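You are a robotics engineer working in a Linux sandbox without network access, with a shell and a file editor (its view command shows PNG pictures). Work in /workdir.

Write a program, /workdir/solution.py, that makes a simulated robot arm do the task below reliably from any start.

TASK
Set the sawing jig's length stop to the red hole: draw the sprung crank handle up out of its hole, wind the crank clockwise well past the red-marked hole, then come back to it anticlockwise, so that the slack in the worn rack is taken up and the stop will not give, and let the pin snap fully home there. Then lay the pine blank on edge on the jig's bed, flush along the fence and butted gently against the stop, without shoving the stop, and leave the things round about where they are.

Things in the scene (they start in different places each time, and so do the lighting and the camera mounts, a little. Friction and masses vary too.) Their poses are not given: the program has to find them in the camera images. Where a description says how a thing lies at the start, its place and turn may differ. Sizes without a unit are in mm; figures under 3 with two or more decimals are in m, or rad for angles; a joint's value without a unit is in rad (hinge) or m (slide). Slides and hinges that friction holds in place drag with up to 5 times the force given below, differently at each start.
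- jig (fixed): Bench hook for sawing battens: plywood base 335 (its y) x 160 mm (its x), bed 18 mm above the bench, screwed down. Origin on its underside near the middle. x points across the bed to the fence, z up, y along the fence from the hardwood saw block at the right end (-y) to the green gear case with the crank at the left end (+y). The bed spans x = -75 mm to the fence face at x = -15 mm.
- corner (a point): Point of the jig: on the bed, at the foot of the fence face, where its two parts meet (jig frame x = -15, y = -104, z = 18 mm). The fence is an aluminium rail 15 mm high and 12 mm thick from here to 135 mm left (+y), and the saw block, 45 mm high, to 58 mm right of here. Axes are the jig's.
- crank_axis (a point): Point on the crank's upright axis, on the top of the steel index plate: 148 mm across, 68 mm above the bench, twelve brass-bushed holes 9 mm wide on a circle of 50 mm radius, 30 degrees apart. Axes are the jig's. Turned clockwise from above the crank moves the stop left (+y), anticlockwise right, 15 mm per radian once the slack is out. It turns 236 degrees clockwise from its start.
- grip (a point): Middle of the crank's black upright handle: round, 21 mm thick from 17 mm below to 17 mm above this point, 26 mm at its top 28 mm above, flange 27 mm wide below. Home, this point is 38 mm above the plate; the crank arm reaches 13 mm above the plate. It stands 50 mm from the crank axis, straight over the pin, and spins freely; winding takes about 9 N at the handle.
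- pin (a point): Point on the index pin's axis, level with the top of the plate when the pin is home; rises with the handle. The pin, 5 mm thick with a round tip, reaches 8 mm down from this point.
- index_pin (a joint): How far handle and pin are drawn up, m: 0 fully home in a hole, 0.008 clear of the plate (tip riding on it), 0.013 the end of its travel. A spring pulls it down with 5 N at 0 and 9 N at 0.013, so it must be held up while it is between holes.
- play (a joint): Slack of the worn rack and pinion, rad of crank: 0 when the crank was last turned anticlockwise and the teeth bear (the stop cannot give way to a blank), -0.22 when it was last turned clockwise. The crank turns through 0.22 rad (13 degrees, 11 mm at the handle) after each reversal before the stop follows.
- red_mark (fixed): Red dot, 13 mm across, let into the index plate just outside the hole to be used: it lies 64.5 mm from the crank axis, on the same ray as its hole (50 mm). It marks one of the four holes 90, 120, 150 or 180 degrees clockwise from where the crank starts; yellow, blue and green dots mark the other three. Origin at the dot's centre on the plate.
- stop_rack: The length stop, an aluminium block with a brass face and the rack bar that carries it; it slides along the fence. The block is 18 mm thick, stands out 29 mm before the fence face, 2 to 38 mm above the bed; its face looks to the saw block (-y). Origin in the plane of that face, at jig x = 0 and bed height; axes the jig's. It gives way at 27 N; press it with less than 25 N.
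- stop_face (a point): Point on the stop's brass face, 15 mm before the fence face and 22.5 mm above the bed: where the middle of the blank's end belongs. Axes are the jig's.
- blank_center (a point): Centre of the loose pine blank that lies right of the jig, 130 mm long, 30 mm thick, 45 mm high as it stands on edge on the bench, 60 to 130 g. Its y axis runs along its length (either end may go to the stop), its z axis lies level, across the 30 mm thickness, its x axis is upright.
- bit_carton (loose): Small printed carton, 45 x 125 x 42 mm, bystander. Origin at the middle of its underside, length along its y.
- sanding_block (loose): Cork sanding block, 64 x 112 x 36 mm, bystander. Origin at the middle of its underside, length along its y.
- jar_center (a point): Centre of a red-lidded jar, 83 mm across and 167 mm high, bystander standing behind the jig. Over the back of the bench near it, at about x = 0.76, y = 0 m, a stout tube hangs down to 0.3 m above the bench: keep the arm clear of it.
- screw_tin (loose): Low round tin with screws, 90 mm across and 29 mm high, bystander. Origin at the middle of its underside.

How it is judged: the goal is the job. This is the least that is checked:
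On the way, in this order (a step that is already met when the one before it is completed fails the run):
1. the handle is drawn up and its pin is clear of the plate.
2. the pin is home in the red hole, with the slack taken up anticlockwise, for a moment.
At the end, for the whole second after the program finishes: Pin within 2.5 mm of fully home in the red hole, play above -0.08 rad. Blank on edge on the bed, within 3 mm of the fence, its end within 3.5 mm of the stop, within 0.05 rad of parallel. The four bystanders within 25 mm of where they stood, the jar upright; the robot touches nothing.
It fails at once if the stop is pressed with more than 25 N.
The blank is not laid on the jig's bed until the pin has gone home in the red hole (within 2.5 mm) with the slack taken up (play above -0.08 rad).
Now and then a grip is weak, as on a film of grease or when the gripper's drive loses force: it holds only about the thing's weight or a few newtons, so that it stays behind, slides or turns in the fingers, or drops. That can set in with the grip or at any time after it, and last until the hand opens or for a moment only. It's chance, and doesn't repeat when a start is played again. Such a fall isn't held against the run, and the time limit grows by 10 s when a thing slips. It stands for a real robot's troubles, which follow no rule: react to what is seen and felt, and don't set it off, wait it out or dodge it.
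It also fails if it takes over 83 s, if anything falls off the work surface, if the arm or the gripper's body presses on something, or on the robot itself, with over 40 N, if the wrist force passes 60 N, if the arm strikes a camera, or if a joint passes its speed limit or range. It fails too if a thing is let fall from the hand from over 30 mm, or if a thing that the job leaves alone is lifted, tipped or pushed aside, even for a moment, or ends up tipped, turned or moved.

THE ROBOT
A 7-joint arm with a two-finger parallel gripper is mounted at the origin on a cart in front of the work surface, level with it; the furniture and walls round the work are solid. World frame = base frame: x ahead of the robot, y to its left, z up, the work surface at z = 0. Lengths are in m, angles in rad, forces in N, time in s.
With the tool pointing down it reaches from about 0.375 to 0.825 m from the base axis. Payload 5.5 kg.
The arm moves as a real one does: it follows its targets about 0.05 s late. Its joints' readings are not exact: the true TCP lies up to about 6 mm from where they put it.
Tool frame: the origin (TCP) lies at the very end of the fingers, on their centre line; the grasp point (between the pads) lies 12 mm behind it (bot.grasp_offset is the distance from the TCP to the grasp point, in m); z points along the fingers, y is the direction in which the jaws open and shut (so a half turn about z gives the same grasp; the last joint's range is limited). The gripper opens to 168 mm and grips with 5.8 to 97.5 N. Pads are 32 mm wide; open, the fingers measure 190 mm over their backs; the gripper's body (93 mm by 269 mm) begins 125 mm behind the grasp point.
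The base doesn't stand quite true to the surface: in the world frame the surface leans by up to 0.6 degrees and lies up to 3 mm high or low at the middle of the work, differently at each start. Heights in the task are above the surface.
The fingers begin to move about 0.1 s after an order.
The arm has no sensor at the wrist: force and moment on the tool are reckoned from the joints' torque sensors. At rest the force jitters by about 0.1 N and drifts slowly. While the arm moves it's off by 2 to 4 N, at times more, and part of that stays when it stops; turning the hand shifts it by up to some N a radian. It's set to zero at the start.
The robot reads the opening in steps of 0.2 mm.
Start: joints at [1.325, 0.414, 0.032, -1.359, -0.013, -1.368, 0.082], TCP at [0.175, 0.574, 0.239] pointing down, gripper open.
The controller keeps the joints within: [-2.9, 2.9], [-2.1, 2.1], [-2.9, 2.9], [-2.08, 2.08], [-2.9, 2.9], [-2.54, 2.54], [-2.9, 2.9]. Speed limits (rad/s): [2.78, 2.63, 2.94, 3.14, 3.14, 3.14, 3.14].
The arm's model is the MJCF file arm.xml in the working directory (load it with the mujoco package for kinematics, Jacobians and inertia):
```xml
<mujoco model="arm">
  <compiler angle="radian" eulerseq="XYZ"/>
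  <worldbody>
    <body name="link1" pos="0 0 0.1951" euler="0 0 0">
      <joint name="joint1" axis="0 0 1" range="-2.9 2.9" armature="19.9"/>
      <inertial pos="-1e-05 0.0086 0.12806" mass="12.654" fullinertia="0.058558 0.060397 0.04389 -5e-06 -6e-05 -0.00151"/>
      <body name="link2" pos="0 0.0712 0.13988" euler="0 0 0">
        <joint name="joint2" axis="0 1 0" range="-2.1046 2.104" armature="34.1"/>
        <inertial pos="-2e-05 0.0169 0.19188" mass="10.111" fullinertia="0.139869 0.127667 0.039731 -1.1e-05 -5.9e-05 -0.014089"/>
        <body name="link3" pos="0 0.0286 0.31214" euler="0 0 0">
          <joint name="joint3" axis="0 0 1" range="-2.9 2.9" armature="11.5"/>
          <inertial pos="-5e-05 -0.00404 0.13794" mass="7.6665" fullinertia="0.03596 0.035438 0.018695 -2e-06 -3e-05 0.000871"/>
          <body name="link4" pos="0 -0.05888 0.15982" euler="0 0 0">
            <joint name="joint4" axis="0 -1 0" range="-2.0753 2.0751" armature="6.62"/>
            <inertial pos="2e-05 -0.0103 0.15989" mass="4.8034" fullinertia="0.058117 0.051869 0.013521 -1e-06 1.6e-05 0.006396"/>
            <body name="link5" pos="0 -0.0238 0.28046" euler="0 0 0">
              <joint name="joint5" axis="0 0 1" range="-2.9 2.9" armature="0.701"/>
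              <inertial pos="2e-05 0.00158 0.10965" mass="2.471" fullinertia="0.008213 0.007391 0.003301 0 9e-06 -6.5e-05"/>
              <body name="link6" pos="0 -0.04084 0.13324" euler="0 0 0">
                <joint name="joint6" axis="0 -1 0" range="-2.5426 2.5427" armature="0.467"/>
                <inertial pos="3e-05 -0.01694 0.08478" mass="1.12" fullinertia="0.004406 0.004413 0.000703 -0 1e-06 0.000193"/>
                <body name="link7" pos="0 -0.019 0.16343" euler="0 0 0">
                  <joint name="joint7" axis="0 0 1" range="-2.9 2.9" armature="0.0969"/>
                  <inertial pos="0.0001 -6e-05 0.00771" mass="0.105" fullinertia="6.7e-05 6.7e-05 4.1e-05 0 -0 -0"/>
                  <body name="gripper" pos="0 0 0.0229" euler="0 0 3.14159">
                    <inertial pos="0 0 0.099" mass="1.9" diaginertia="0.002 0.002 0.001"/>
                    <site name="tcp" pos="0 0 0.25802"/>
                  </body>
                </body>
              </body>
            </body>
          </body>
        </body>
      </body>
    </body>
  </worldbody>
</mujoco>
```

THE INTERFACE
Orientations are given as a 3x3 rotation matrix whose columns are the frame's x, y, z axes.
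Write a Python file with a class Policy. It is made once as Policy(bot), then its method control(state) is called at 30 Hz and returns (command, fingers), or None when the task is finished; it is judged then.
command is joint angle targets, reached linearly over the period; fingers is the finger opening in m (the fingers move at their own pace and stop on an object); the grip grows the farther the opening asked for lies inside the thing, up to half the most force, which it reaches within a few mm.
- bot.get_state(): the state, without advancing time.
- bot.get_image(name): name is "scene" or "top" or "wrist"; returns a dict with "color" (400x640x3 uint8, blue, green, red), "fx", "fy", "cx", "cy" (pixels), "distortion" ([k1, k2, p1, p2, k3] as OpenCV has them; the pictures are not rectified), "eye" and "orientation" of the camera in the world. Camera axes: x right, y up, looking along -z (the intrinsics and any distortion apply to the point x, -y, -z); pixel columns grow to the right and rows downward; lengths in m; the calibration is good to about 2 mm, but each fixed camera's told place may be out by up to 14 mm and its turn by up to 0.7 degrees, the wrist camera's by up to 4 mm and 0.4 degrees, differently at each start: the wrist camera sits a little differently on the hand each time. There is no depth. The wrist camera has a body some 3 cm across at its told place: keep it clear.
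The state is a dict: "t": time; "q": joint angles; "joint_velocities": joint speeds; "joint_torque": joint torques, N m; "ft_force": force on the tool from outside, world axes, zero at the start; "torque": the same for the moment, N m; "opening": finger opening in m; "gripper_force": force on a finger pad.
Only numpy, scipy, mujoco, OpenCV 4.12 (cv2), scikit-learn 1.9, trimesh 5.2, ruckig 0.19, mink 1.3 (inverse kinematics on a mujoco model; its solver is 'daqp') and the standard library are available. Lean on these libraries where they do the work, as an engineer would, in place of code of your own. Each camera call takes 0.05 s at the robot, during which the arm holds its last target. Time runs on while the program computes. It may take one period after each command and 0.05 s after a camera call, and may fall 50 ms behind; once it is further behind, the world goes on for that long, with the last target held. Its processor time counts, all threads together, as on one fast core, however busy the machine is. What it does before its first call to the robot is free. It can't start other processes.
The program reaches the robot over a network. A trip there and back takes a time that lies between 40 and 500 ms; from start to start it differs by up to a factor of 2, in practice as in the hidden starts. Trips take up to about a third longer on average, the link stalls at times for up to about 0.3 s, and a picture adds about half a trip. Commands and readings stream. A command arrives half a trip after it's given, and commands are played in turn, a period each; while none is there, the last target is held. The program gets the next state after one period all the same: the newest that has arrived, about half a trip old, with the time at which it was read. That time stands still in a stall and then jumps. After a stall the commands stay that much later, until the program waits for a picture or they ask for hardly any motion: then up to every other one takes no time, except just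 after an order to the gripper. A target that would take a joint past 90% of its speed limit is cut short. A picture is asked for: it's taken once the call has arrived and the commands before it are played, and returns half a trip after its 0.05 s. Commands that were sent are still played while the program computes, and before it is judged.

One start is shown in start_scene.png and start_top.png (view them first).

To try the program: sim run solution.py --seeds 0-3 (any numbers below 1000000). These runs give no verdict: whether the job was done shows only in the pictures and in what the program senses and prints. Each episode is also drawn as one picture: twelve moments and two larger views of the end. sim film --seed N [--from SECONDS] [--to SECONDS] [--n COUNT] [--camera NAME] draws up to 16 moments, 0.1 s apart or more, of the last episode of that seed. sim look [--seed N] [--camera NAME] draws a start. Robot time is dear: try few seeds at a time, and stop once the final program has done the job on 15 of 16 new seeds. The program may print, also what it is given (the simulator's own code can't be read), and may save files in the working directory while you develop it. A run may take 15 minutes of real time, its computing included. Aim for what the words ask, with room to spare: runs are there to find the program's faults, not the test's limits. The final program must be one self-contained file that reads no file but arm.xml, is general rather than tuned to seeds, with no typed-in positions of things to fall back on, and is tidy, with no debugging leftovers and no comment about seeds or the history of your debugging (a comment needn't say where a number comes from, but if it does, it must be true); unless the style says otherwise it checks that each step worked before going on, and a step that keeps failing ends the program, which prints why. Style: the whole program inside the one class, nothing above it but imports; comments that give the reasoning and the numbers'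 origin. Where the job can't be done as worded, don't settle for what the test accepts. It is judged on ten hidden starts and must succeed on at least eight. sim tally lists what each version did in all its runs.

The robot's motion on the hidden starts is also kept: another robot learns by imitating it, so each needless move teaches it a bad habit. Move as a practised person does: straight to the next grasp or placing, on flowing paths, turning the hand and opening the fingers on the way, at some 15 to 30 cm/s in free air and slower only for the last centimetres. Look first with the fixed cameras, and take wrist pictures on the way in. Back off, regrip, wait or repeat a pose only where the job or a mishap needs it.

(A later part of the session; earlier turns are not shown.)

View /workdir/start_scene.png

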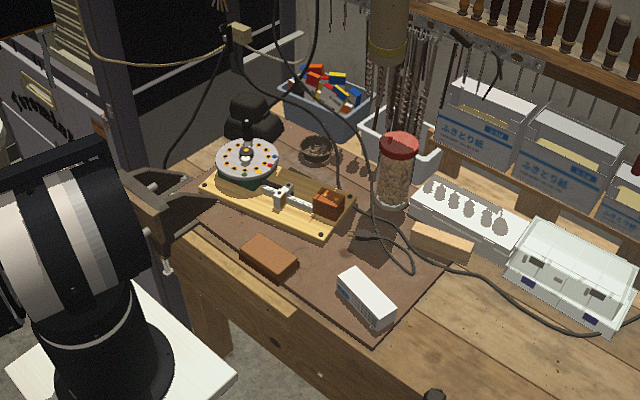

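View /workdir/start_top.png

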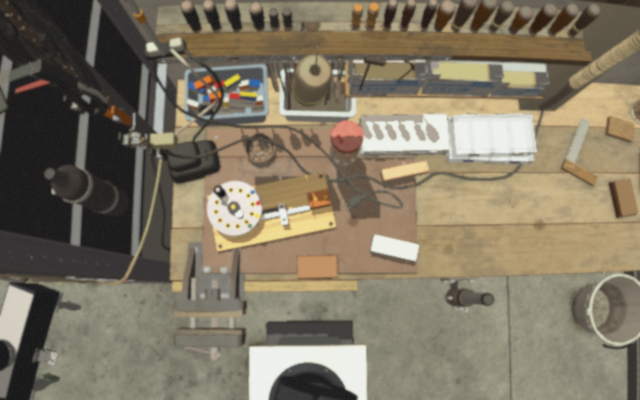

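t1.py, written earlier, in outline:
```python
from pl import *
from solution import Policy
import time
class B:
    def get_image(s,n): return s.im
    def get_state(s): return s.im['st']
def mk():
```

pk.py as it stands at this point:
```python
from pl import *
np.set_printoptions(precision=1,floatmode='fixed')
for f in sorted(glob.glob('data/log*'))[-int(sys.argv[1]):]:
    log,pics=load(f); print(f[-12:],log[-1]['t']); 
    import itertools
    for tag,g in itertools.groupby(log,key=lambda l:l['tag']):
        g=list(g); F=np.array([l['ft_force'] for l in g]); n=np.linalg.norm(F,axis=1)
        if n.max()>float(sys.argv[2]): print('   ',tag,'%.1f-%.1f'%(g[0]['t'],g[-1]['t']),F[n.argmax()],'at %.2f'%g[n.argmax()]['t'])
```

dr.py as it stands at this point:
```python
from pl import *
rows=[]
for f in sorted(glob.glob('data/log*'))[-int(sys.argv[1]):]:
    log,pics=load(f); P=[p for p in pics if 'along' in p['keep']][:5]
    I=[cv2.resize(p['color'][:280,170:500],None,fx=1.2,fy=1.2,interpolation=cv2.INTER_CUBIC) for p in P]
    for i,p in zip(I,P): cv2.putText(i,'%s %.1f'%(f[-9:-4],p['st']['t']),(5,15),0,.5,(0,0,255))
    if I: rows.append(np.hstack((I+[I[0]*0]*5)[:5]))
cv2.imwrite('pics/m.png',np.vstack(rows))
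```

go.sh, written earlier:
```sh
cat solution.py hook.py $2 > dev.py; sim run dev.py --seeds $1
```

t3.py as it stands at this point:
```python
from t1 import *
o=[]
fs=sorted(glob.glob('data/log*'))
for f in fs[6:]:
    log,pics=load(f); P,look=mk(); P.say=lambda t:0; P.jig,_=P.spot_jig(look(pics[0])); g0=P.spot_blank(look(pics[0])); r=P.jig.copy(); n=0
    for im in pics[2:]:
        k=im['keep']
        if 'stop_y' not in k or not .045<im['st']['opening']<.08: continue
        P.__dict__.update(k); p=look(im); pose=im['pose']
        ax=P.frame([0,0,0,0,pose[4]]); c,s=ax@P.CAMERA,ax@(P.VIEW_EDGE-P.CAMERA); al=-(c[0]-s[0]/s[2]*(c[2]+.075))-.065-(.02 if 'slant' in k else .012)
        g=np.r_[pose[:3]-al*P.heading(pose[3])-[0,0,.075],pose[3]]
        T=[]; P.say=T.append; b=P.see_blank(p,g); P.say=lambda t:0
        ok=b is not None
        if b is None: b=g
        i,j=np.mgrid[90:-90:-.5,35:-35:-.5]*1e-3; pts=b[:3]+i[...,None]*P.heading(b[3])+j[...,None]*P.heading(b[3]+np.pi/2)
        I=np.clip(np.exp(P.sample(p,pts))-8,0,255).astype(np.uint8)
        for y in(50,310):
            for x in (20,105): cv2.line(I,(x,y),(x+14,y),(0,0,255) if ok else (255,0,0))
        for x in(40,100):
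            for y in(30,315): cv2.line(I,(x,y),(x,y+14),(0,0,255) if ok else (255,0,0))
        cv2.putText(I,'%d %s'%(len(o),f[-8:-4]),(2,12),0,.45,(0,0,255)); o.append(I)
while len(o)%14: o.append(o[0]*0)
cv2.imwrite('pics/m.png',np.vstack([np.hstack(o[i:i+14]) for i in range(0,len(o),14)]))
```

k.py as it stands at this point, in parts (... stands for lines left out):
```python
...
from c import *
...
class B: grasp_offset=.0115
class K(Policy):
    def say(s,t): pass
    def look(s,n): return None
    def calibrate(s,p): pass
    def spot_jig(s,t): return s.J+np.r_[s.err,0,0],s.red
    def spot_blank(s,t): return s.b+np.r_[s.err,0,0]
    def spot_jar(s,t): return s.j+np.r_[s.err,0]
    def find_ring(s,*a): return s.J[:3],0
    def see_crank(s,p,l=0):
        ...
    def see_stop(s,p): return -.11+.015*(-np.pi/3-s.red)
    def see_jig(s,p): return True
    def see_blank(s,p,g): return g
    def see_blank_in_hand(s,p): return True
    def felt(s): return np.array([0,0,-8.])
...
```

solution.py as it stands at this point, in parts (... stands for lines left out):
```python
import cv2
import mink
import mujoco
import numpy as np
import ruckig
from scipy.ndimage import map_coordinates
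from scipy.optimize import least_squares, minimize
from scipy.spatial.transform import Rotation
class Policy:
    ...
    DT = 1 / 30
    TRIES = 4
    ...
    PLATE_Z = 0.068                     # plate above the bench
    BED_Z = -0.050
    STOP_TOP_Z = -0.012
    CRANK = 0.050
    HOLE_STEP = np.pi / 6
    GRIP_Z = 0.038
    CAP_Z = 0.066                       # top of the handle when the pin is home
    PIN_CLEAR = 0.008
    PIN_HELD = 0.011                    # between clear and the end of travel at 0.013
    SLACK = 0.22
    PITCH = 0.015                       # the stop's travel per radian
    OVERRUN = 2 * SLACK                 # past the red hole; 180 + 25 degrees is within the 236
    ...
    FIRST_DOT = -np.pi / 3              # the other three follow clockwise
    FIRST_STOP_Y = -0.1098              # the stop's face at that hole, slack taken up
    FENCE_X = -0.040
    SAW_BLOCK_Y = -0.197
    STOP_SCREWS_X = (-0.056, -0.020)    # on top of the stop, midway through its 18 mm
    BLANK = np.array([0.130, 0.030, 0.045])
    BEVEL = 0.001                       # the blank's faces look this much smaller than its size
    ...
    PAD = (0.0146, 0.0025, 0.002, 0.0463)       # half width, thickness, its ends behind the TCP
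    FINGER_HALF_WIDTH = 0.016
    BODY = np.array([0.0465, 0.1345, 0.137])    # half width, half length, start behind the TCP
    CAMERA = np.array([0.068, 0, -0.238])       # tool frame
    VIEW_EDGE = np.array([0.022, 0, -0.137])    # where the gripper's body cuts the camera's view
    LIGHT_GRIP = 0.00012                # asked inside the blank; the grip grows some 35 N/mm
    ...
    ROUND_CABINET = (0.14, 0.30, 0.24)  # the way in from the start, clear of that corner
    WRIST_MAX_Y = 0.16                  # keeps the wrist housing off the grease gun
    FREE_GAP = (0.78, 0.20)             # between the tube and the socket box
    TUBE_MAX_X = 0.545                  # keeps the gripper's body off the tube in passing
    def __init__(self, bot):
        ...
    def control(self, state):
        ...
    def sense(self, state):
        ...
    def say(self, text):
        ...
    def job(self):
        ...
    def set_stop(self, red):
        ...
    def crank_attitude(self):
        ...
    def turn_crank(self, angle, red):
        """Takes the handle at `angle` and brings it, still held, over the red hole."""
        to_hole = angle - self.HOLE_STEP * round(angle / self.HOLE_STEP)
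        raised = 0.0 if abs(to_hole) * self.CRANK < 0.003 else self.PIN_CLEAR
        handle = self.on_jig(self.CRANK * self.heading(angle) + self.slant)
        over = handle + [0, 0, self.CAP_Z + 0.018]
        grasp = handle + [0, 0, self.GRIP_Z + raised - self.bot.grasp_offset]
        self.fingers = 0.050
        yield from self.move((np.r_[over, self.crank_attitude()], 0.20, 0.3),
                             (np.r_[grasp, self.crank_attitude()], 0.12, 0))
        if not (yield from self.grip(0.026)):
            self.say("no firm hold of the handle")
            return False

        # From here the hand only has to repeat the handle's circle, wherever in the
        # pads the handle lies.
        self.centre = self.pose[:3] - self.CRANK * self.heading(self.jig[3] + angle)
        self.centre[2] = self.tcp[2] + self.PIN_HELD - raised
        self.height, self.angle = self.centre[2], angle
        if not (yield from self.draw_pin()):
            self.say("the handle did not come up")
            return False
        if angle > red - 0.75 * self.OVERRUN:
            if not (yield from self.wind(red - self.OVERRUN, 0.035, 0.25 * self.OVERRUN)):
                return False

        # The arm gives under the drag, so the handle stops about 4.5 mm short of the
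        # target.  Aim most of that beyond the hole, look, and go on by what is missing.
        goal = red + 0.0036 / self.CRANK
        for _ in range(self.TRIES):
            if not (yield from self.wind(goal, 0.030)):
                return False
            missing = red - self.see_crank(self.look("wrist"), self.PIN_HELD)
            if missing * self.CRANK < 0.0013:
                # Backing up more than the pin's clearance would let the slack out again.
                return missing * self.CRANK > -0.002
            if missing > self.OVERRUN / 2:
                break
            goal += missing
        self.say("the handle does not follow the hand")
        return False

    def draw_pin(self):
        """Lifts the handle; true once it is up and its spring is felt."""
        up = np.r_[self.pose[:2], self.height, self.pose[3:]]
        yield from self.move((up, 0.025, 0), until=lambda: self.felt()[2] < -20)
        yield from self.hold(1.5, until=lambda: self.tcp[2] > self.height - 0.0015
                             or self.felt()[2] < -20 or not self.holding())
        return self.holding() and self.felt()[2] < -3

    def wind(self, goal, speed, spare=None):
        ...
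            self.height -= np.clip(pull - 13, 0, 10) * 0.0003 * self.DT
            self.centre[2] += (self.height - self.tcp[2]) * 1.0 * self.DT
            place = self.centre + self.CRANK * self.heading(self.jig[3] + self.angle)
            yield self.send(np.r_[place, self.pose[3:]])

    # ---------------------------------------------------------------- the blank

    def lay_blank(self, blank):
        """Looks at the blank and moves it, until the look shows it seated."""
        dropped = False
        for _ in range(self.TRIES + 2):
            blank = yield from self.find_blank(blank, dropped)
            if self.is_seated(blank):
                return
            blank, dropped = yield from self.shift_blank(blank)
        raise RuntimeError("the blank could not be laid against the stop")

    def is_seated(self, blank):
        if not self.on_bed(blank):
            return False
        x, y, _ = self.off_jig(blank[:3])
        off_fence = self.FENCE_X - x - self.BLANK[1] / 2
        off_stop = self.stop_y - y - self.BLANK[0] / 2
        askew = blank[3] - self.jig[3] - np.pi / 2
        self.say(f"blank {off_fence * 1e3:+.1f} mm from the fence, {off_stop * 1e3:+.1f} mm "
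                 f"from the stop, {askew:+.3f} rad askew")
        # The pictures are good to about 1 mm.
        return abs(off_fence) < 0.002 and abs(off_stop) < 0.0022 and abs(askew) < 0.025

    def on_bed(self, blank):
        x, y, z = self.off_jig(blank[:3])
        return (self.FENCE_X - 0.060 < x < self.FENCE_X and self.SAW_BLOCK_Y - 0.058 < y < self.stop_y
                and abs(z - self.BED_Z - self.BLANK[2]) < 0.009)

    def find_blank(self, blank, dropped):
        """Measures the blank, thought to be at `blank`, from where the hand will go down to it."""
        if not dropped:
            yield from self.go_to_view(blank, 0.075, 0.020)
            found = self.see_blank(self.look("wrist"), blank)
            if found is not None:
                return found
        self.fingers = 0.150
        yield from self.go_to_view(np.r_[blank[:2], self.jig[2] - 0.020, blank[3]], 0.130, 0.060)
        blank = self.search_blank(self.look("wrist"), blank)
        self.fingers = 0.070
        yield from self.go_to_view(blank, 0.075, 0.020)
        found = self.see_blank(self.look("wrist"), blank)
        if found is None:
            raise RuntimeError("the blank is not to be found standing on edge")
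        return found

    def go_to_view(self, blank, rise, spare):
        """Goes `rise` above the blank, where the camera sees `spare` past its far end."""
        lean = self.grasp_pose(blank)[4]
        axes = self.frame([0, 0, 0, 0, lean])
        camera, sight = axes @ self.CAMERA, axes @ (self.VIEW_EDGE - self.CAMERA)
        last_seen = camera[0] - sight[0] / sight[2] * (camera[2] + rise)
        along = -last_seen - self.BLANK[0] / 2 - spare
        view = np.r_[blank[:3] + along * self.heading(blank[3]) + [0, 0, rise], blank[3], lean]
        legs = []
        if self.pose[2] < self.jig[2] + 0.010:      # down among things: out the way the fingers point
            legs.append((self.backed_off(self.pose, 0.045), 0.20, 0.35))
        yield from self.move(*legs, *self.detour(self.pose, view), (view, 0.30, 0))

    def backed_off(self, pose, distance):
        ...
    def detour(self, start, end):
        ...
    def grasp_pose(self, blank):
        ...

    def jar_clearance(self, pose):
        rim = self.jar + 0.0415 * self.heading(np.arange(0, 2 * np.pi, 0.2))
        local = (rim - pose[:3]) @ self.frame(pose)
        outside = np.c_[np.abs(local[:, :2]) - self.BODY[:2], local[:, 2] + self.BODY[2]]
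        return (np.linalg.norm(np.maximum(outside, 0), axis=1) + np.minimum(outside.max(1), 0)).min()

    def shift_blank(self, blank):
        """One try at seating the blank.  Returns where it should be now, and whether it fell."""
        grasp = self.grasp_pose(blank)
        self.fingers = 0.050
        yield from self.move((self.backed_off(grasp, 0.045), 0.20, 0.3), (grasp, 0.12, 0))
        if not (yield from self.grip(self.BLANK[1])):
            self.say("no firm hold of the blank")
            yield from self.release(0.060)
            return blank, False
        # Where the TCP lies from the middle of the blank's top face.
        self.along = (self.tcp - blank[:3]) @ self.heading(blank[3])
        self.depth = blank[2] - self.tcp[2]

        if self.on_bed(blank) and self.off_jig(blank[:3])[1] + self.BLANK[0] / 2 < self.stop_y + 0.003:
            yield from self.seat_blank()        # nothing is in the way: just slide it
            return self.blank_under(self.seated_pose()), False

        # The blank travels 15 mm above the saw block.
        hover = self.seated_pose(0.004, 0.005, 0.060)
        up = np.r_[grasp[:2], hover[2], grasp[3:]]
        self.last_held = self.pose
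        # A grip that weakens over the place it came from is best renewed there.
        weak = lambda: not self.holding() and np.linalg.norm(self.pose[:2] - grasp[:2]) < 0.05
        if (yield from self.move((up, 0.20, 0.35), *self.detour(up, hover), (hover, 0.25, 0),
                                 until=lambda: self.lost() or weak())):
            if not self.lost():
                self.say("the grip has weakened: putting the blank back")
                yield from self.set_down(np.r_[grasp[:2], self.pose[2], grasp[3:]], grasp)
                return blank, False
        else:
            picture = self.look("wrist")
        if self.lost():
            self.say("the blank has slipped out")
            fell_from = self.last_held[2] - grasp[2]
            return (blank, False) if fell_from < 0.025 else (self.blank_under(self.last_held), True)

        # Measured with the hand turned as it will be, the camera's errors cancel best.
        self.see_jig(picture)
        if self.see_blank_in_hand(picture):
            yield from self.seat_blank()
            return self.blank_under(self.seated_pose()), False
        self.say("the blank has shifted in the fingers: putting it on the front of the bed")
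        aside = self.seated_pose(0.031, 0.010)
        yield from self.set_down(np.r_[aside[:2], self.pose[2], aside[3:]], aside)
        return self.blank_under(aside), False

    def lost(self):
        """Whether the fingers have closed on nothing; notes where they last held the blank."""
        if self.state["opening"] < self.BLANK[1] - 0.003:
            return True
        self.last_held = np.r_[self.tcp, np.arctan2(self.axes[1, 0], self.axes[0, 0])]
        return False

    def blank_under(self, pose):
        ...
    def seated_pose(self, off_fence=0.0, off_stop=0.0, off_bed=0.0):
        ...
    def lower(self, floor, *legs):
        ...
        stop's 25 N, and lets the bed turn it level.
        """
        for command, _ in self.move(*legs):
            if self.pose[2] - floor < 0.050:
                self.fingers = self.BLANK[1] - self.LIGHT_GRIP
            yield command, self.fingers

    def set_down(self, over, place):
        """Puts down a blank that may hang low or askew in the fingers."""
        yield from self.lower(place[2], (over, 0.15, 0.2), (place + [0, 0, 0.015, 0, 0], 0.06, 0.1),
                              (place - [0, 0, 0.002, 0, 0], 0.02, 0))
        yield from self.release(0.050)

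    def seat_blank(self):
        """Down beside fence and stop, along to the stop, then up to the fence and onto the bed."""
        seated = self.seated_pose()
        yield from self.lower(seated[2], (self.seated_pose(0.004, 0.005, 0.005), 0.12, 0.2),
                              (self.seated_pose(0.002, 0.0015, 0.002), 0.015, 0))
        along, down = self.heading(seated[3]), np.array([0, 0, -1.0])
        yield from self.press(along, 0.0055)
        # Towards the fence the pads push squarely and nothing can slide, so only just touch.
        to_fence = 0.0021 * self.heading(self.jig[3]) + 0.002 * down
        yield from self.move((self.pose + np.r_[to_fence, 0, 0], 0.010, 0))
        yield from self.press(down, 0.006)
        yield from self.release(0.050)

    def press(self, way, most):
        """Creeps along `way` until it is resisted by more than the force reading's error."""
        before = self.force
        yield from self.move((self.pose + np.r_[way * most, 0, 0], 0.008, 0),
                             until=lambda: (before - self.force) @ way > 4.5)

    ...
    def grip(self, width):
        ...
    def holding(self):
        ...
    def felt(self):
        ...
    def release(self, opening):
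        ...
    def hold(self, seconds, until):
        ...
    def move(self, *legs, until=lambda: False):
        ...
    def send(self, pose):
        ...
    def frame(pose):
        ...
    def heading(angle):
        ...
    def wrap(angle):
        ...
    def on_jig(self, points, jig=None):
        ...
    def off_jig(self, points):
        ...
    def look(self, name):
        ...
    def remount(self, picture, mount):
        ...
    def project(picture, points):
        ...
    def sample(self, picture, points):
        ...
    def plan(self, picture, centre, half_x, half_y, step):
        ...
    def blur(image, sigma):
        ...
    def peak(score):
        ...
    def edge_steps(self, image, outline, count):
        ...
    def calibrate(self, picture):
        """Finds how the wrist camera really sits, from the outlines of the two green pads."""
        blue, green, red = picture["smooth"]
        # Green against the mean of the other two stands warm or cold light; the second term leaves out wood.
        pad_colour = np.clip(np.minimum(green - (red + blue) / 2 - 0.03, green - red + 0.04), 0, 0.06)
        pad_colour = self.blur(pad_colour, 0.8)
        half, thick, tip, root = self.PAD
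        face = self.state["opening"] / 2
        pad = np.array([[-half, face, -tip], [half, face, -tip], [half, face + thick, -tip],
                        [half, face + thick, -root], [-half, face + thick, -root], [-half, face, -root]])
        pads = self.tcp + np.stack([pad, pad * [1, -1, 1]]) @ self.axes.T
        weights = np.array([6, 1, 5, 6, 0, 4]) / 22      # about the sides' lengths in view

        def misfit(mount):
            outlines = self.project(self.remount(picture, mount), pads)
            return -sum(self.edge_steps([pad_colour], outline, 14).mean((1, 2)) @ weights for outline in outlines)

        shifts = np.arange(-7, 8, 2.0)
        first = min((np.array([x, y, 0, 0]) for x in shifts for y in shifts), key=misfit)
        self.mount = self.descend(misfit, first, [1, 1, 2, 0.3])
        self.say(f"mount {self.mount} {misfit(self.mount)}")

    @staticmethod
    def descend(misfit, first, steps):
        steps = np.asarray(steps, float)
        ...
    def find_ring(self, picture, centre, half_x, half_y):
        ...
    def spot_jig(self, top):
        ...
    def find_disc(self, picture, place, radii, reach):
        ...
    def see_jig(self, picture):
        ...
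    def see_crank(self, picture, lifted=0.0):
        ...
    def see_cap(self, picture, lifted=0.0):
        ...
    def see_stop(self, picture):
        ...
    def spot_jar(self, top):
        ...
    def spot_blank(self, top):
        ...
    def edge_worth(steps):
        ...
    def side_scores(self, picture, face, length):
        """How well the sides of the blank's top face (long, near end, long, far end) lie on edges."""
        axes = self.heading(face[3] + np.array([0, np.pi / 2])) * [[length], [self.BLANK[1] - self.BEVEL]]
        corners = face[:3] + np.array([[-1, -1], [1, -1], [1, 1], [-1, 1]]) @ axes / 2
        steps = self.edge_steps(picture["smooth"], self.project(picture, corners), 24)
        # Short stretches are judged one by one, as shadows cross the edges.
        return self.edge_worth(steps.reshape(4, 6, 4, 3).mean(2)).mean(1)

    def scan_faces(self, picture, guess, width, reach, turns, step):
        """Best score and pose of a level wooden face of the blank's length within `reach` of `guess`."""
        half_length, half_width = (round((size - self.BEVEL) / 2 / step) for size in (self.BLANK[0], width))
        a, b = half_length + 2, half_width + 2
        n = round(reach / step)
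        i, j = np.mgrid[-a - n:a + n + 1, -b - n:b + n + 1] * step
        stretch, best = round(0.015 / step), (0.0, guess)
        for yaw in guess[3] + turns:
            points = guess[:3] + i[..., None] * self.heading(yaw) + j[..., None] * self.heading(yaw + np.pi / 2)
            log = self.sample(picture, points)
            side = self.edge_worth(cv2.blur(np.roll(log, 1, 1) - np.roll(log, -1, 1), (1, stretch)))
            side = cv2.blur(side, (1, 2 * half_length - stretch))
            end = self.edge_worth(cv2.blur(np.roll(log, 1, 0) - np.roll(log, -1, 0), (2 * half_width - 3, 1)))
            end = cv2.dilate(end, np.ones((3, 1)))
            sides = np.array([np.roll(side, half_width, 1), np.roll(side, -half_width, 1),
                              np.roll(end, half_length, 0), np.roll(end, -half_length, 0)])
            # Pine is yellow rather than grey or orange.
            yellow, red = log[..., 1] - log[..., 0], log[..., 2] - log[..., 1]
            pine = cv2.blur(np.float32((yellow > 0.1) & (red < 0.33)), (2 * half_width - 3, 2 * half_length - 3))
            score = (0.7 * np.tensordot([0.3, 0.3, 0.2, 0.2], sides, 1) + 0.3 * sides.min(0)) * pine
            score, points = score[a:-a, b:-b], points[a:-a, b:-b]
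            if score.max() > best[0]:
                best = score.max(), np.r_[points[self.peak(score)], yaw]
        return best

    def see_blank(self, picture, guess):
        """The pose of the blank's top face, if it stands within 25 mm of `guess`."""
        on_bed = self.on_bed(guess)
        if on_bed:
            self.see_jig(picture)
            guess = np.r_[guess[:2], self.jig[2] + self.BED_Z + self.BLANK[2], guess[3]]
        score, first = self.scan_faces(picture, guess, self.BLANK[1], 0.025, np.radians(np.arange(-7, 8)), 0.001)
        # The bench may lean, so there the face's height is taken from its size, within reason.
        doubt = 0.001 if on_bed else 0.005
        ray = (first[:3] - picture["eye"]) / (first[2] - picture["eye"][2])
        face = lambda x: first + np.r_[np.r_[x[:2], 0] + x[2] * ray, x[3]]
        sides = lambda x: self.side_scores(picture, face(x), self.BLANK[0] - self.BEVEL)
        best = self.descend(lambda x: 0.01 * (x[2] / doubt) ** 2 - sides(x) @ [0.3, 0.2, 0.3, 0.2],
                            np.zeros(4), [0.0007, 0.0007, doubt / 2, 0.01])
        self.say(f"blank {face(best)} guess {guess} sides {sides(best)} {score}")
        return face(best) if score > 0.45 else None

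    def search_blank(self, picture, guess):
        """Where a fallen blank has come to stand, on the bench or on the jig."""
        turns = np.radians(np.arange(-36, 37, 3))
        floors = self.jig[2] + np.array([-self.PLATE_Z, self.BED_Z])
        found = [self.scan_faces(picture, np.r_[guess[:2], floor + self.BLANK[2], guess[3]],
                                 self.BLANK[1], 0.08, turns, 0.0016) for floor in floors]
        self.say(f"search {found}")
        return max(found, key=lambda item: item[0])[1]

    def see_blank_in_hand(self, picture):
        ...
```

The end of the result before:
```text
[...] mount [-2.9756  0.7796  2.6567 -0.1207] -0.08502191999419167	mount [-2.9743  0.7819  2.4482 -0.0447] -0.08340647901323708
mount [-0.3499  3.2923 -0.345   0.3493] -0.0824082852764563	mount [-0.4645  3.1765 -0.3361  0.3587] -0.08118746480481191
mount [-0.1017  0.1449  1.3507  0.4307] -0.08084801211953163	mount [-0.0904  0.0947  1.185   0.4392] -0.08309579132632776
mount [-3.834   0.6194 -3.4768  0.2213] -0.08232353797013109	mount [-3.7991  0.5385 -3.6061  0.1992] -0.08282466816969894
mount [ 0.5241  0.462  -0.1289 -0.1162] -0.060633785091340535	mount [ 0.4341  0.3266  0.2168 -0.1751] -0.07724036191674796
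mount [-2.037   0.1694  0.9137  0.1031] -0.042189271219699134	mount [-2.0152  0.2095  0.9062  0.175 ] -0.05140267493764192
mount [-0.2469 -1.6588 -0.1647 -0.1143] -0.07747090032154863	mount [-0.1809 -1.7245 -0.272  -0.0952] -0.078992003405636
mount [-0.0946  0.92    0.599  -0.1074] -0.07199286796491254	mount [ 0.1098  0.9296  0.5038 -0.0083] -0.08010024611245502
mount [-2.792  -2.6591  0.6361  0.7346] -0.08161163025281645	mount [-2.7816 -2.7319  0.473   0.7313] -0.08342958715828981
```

```bash
cd /workdir; python - <<'E'
exec(open('ed.py').read())
rep('''        self.mount = self.descend(misfit, first, [1, 1, 2, 0.3])
        self.say(f"mount {self.mount} {misfit(self.mount)}")
''','''        mount = self.descend(misfit, first, [1, 1, 2, 0.3])
        if misfit(mount) < -0.02:       # a clear outline scores about -0.08
            self.mount = mount
        else:
            self.say("the pads do not show: taking the wrist camera's place as told")
''')
between("        # The arm gives under the drag","    def draw_pin",'''        # The arm gives under the drag, so the handle stops about 4.5 mm short of the
        # target.  Aim most of that beyond the hole, look, and go on by what is missing.
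        # A little short is better than beyond: backing up would let the slack out again.
        aim = red - 0.0006 / self.CRANK
        goal = red + 0.0036 / self.CRANK
        for _ in range(self.TRIES):
            if not (yield from self.wind(goal, 0.030)):
                return False
            missing = aim - self.see_crank(self.look("wrist"), self.PIN_HELD)
            if missing * self.CRANK < 0.0011:
                return True
            if missing > self.OVERRUN / 2:
                break
            goal += missing
        self.say("the handle does not follow the hand")
        return False

''')
between("    def lay_blank","    def is_seated",'''    def lay_blank(self, blank):
        """Looks at the blank and moves it, until the look shows it seated."""
        news = "standing"
        for tries_left in range(self.TRIES, -1, -1):
            blank = yield from self.find_blank(blank, news)
            if self.is_seated(blank):
                return
            if tries_left:
                blank, news = yield from self.shift_blank(blank)
        raise RuntimeError("the blank could not be laid against the stop")

''')
between("    def find_blank","    def go_to_view",'''    def find_blank(self, blank, news):
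        """Measures the blank, thought to be at `blank`, from where the hand will go down to it."""
        found = None
        if news != "fallen":
            yield from self.go_to_view(blank, 0.075, 0.025)
            found = self.see_blank(self.look("wrist"), blank, news == "butted")
        if found is None:
            self.fingers = 0.150
            yield from self.go_to_view(np.r_[blank[:2], self.jig[2] - 0.020, blank[3]], 0.130, 0.060)
            blank = self.search_blank(self.look("wrist"), blank)
            self.fingers = 0.070
            yield from self.go_to_view(blank, 0.075, 0.025)
            found = self.see_blank(self.look("wrist"), blank, False)
        if found is None:
            raise RuntimeError("the blank is not to be found standing on edge")
        return found

''')
between("    def shift_blank","    def lost",'''    def shift_blank(self, blank):
        """One try at seating the blank.

        Returns where it should be now, and "butted" if it was felt to meet the stop,
        "fallen" if it was lost on the way, or else "standing".
        """
        grasp = self.grasp_pose(blank)
        self.fingers = 0.050
        yield from self.move((self.backed_off(grasp, 0.045), 0.20, 0.3), (grasp, 0.12, 0))
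        if not (yield from self.grip(self.BLANK[1])):
            self.say("no firm hold of the blank")
            yield from self.release(0.060)
            return blank, "standing"
        # Where the TCP lies from the middle of the blank's top face.
        self.along = (self.tcp - blank[:3]) @ self.heading(blank[3])
        self.depth = blank[2] - self.tcp[2]
        if self.on_bed(blank) and self.off_jig(blank[:3])[1] + self.BLANK[0] / 2 < self.stop_y + 0.003:
            return (yield from self.seat_blank())       # nothing is in the way: just slide it

        # The blank travels 15 mm above the saw block.
        hover = self.seated_pose(0.004, 0.005, 0.060)
        up = np.r_[grasp[:2], hover[2], grasp[3:]]
        self.last_held, self.weakened = grasp, False
        # A grip that fails over the place the blank came from is best renewed there.
        fails_early = lambda: not self.holding() and np.linalg.norm(self.pose[:2] - grasp[:2]) < 0.05
        stopped = yield from self.move((up, 0.20, 0.35), *self.detour(up, hover), (hover, 0.25, 0),
                                       until=lambda: self.lost() or fails_early())
        picture = None if stopped else self.look("wrist")
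        if self.lost():
            self.say("the blank has slipped out")
            if self.last_held[2] - grasp[2] < 0.025:
                return blank, "standing"
            return self.blank_under(self.last_held), "fallen"
        if stopped:
            self.say("the grip has weakened: putting the blank back")
            yield from self.set_down(grasp)
            return blank, "standing"

        # Measured with the hand turned as it will be, the camera's errors cancel best.
        self.see_jig(picture)
        if self.see_blank_in_hand(picture):
            return (yield from self.seat_blank())
        self.say("the blank has shifted in the fingers: putting it on the front of the bed")
        aside = self.seated_pose(0.031, 0.010)          # clear of the stop and the saw block
        yield from self.set_down(aside)
        return self.blank_under(aside), "standing"

''')
rep('''"""Whether the fingers have closed on nothing; notes where they last held the blank."""
''','''"""Whether the fingers have closed on nothing; notes where and how they last held the blank."""
        self.weakened |= self.state["gripper_force"] < 44
''')
rep('''    def set_down(self, over, place):
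        """Puts down a blank that may hang low or askew in the fingers."""
''','''    def set_down(self, place):
        """Puts down a blank that may hang low or askew in the fingers."""
        over = np.r_[place[:2], self.pose[2], place[3:]]
''')
rep("        yield from self.press(along, 0.0055)","        butted = yield from self.press(along, 0.006)")
rep("to_fence = 0.0021","to_fence = 0.0025")
rep('''        yield from self.press(down, 0.006)
        yield from self.release(0.050)
''','''        yield from self.press(down, 0.006)
        yield from self.release(0.050)
        return self.blank_under(seated), "butted" if butted else "standing"
''')
rep('''        """Creeps along `way` until it is resisted by more than the force reading's error."""
        before = self.force
        yield from self.move((self.pose + np.r_[way * most, 0, 0], 0.008, 0),
                             until=lambda: (before - self.force) @ way > 4.5)
''','''        """Creeps along `way`; true if it is resisted by more than the force reading's error."""
        before = self.force
        resisted = lambda: (before - self.force) @ way > 4.5
        return (yield from self.move((self.pose + np.r_[way * most, 0, 0], 0.008, 0), until=resisted)) \\
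            or (yield from self.hold(0.3, until=resisted))
''')
rep("def scan_faces(self, picture, guess, width, reach, turns, step):","def scan_faces(self, picture, guess, reach, turns, step, trust=0.0):")
rep('''        """Best score and pose of a level wooden face of the blank's length within `reach` of `guess`."""
        half_length, half_width = (round((size - self.BEVEL) / 2 / step) for size in (self.BLANK[0], width))''','''        """Best score and pose for the blank's top face within `reach` of `guess`.

        `trust` is added to the score of poses within about 2 mm of the guess.
        """
        half_length, half_width = (round((size - self.BEVEL) / 2 / step) for size in self.BLANK[:2])''')
rep('''            score, points = score[a:-a, b:-b]''','''            off_guess = i ** 2 + j ** 2 + ((yaw - guess[3]) * self.BLANK[0] / 2) ** 2
            score += trust * np.exp(-(off_guess / 0.0025 ** 2) ** 2)
            score, points = score[a:-a, b:-b]''')
rep("def see_blank(self, picture, guess):","def see_blank(self, picture, guess, butted):")
rep('''        score, first = self.scan_faces(picture, guess, self.BLANK[1], 0.025, np.radians(np.arange(-7, 8)), 0.001)
''','''        # The edge of the gripper's shadow lies square across the blank and can outshine an
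        # end; contact that was felt outweighs that, but not a plain lack of edges.
        score, first = self.scan_faces(picture, guess, 0.025, np.radians(np.arange(-7, 8)), 0.001,
                                       0.1 if butted else 0.0)
''')
between("        floors = self.jig[2]",None,'''        found = []
        for floor in (-self.PLATE_Z, self.BED_Z):
            level = np.r_[guess[:2], self.jig[2] + floor + self.BLANK[2], guess[3]]
            score, face = self.scan_faces(picture, level, 0.08, turns, 0.0016)
            # The size in the picture hardly tells the two heights apart, but the place does.
            x, y, _ = self.off_jig(face[:3]) - [self.FENCE_X - 0.060, self.SAW_BLOCK_Y - 0.058, 0]
            if (0 < x < 0.160 and 0 < y < 0.335) == (floor == self.BED_Z):
                found.append((score, face))
        if not found:
            raise RuntimeError("the blank is not to be found standing on edge")
        return max(found, key=lambda item: item[0])[1]

    def see_blank_in_hand(self, picture):
        """Whether the blank's near end is still where it was gripped."""
        part = 0.036                    # of its length, in plain view beyond the pads
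        yaw = self.pose[3]
        along = np.r_[self.heading(yaw), 0]
        face = self.blank_under(np.r_[self.tcp, yaw]) + along * (self.BLANK[0] - self.BEVEL - part) / 2
        # Pine against plywood can hide the end's edge, so it counts only after a weak grip.
        sides = [0, 1, 2] if self.weakened else [0, 2]
        weakest = max(self.side_scores(picture, face + along * shift + [0, 0, rise, 0], part)[sides].min()
                      for shift in np.linspace(-0.002, 0.002, 5) for rise in (-0.004, 0, 0.004))
        self.say(f"in hand {weakest}")
        return weakest > 0.33           # wood grain alone scores about 0.25
''')
save()
E
sed -i 's/b=P.see_blank(p,g)/b=P.see_blank(p,g,False)/' t3.py; sed -i 's/def see_blank(s,p,g)/def see_blank(s,p,g,b)/' k.py
cat > t6.py <<'E'
from t1 import *
for f in sorted(glob.glob('data/log*'))[6:]:
    log,pics=load(f); P,look=mk()
    for im in pics[2:]:
        k=im['keep']
        if 'along' not in k or not .045<im['st']['opening']<.056: continue
        P.__dict__.update(k); p=look(im); P.pose=im['pose']; P.say=lambda t:0; P.see_jig(p); g=P.blank_under(P.seated_pose()); T=[]
        for d in([0,0],[0,.005],[.005,0]):
            b=P.see_blank(p,g+np.r_[P.on_jig(d+[0])-P.jig[:3],0],True)
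            T.append(None if b is None else ((P.off_jig(b[:3])-P.off_jig(g[:3]))[:2]*1e3).round(1))
        print(f[-8:-4],im['st']['t'],*T)
E
python t6.py; sed -i 's/HANDLE=True/HANDLE=False/' hook3.py;  sh go.sh 104-108 hook3.py | grep -v "  jig \[\|cap"; python pk.py 5 16; python dr.py 5
```

View /workdir/pics/m.png

```text
3892 24.9 [-0.2  0.2] [-0.2  0.2] [-0.2  0.2]
5336 23.5167 [ 0.6 -1. ] [ 0.6 -1. ] [ 0.6 -1. ]
5336 29.725 [0.7 1.3] [0.7 1.4] [0.7 1.3]
5336 34.8333 [ 0.7 -1.6] [ 0.7 -3.3] [ 0.8 -3.3]
5355 19.3917 None None None
5355 27.5417 [-1.4  1. ] [-0.9  0.8] [-1.5  0.9]
7348 24.1583 [0.2 0.9] [0.8 0.9] [0.3 1. ]
8980 24.4917 [0.6 0.7] [0.6 0.7] [0.6 0.7]
4580 25.8417 [0.5 1.1] [0.4 1.1] [0.4 1.1]
9496 24.05 [0.4 0.6] [0.4 0.6] [0.4 0.6]
4529 24.85 [0.9 0.9] [0.9 0.9] [0.9 0.9]
1229 29.9583 [-2.6  0. ] [-2.6  0. ] [-2.6  0. ]
1229 35.3333 [-0.7  0.7] [-0.7  0.7] [-0.7  0.7]
3204 32.3417 [ -5.  -12.5] [ -3.7 -12.3] [ -3.7 -12.3]
3204 37.625 [1.  0.2] [ 1.1 -7.1] [ 1.1 -7.1]
3204 43.125 [1.  0.1] [ 1.  -7.2] [ 1.  -7.2]
3204 48.6083 [0.9 0. ] [ 0.9 -7.3] [ 0.9 -7.3]
seed 104: ran (30.19 s, 0.45 s of it while the program computed)
  peaks (forces smoothed over 0.04 s; joint_speed as a share of its limit): {'wrist_N': 15.39, 'joint_speed': 0.4}
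  printed:
     13.0 s  pin +0.4 mm from the red hole's centre, stop +0.5 mm from its mark
     15.1 s  blank [ 0.63041705 -0.27388523  0.04939174  1.35432719] guess [ 0.62937452 -0.27055649  0.04785598  1.36135682] sides [0.6195503  0.67224    0.71475554 0.616283  ] 0.6991256588697433
    HOOK blank 0.12032091868870261 [ 0.61191327 -0.24186394  0.10678024  1.35866143  0.        ]
     18.3 s  the blank has slipped out
     20.9 s  blank [ 0.58163588 -0.19435924  0.04493923  1.37089417] guess [ 0.58164481 -0.19228591  0.04785598  1.36316233] sides [0.7315914 0.8350137 0.7323603 0.7159489] 0.7506077814102172
     24.6 s  in hand 0.5232234597206116
     28.8 s  blank [ 0.48806481 -0.015136    0.06559452  1.39544491] guess [ 0.48705564 -0.01533611  0.0658457   1.38860578] sides [0.6078403 0.6625727 0.5739375 0.5107209] 0.7411078751966478
     28.8 s  blank -0.7 mm from the fence, +0.0 mm from the stop, +0.006 rad askew
     28.8 s  done
seed 105: stopped at 32.58 s: the force at the wrist passed 60 N (32.58 s, 0.72 s of it while the program computed)
  peaks (forces smoothed over 0.04 s; joint_speed as a share of its limit): {'wrist_N': 61.41, 'joint_speed': 0.37}
  printed:
     15.6 s  pin -1.1 mm from the red hole's centre, stop -0.2 mm from its mark
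     17.5 s  blank [ 0.46276375 -0.19075592  0.05123469  1.83906989] guess [ 0.45679598 -0.1891213   0.05019957  1.83259571] sides [0.728334  0.6570026 0.7310843 0.604616 ] 0.6520914477109907
    HOOK blank 0.3788334351394853 [ 4.75516202e-01 -9.65590214e-02  1.07919892e-01  1.73409594e+00
     -1.23156850e-33]
     21.0 s  the blank has slipped out
     23.8 s  blank [ 0.47807142 -0.05296075  0.06781717  1.80180678] guess [ 0.47863605 -0.0514252   0.06819957  1.71432   ] sides [0.34440228 0.5362289  0.48645103 0.55432457] 0.4681279674479204
     23.8 s  blank +21.1 mm from the fence, +102.0 mm from the stop, +0.225 rad askew
     26.6 s  no firm hold of the blank
     28.6 s  blank [ 0.4832067  -0.05282577  0.06766196  1.94831735] guess [ 0.47807142 -0.05296075  0.06819957  1.80180678] sides [0.44401994 0.3860413  0.32151195 0.6621908 ] 0.44737855955967293
     31.3 s  blank [ 0.42511631 -0.10141826  0.04905258  2.30092993] guess [ 0.43349761 -0.10365567  0.05019957  2.32540556] sides [0.27640712 0.600527   0.7097183  0.72689086] 0.4882403496262119
seed 106: ran (24.34 s, 0.36 s of it while the program computed)
  peaks (forces smoothed over 0.04 s; joint_speed as a share of its limit): {'wrist_N': 19.87, 'joint_speed': 0.42}
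  printed:
     13.8 s  pin -0.2 mm from the red hole's centre, stop +0.1 mm from its mark
     15.8 s  blank [ 0.62046702 -0.27541108  0.04354044  1.33606381] guess [ 0.61398704 -0.27310131  0.04829337  1.36135682] sides [0.7639837  0.74176365 0.7355025  0.6311175 ] 0.6933758109807968
    HOOK blank 0.5871633873481512 [ 0.55045972 -0.13527792  0.10556132  1.4710812   0.        ]
     20.0 s  the blank has slipped out
     22.9 s  blank [ 0.50961546 -0.04765221  0.06635256  1.54529437] guess [ 0.51139507 -0.07002531  0.06629337  1.56841972] sides [0.68346673 0.64591885 0.23214424 0.26615387] 0.4468051370978355
     22.9 s  giving up: the blank is not to be found standing on edge
seed 107: ran (32.19 s, 0.29 s of it while the program computed)
  peaks (forces smoothed over 0.04 s; joint_speed as a share of its limit): {'wrist_N': 14.81, 'joint_speed': 0.46}
  printed:
     13.6 s  pin -0.4 mm from the red hole's centre, stop +0.3 mm from its mark
     15.6 s  blank [ 0.62061317 -0.26621506  0.04565885  1.28635571] guess [ 0.61906532 -0.26099068  0.04598802  1.25663706] sides [0.6310902  0.7584289  0.7853424  0.46237242] 0.6419741380214691
    HOOK blank 0.8588589288989644 [ 0.51533748 -0.09297735  0.10374048  1.52515128  0.        ]
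     19.5 s  the blank has slipped out
     22.7 s  blank [ 0.42117679 -0.07884803  0.04783521  1.74574171] guess [ 0.42469281 -0.08085896  0.04598802  1.75160746] sides [0.6888756  0.7169145  0.7549033  0.63858014] 0.6848534238338471
     26.1 s  in hand 0.5543645620346069
     30.8 s  blank [ 0.50649687 -0.07341035  0.0655139   1.56220946] guess [ 0.50575391 -0.07378745  0.06504286  1.55438189] sides [0.6371817  0.56154186 0.65460515 0.6218568 ] 0.7215280067920684
     30.8 s  blank -0.7 mm from the fence, -0.4 mm from the stop, +0.008 rad askew
     30.8 s  done
seed 108: ran (43.33 s, 0.4 s of it while the program computed)
  peaks (forces smoothed over 0.04 s; joint_speed as a share of its limit): {'wrist_N': 19.79, 'joint_speed': 0.42}
  printed:
     12.1 s  pin -0.7 mm from the red hole's centre, stop +0.7 mm from its mark
     14.1 s  blank [ 0.61159981 -0.24599421  0.04895788  1.68820918] guess [ 0.60988387 -0.24757433  0.05106287  1.67551608] sides [0.65970474 0.76134205 0.7241759  0.5718636 ] 0.6889328074455261
    HOOK blank 0.18523512434078465 [ 0.58389298 -0.19751714  0.10805485  1.6498945   0.        ]
     17.2 s  the blank has slipped out
     20.0 s  blank [ 0.55657022 -0.16695836  0.05395037  1.5383337 ] guess [ 0.55688539 -0.18880637  0.05106287  1.54619736] sides [0.7708928  0.46693972 0.73530483 0.83593464] 0.6376655846834183
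     22.7 s  the grip has weakened: putting the blank back
     27.0 s  blank [ 0.55705565 -0.16826253  0.05791227  1.53026584] guess [ 0.55657022 -0.16695836  0.05395037  1.5383337 ] sides [0.78403777 0.41084787 0.7214338  0.83328533] 0.581109579205513
     30.5 s  in hand 0.5879212021827698
     36.1 s  blank [ 0.48425072 -0.0329775   0.06965199  1.46355094] guess [ 0.48454489 -0.0342484   0.06964212  1.50328348] sides [0.6439687  0.3241985  0.42636883 0.7132136 ] 0.4960853448510169
     36.1 s  blank -0.8 mm from the fence, +0.5 mm from the stop, -0.041 rad askew
     41.9 s  blank [ 0.48462063 -0.03355076  0.06941526  1.45973277] guess [ 0.48351917 -0.03241713  0.06962265  1.50430946] sides [0.65065986 0.5931784  0.39824533 0.71777207] 0.5428729840065949
     41.9 s  blank -1.2 mm from the fence, +1.0 mm from the stop, -0.045 rad askew
     41.9 s  giving up: the blank could not be laid against the stop
seed 104 drawn, picture: /workdir/pics/film_28_104.png
seed 105 drawn, picture: /workdir/pics/film_28_105.png
seed 106 drawn, picture: /workdir/pics/film_28_106.png
seed 107 drawn, picture: /workdir/pics/film_28_107.png
seed 108 drawn, picture: /workdir/pics/film_28_108.png
5 run
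83209092.pkl 22.6083
    shift/move 17.5-19.5 [ 1.3 -6.5 23.5] at 19.52
05951392.pkl 32.475
    turn_/wind 6.3-12.9 [-14.1   5.4  -8.5] at 7.35
50564074.pkl 28.5
    turn_/wind 6.0-10.8 [-9.9 10.8 -8.9] at 6.87
41771443.pkl 30.3083
    turn_/wind 6.6-11.1 [ 9.6 10.9 -9.2] at 9.15
66875869.pkl 41.65
    seat_/lower 30.3-31.6 [-0.5 -1.7 17.2] at 31.23
    relea/hold 40.2-40.5 [-9.7 -0.4 17.9] at 40.27
```

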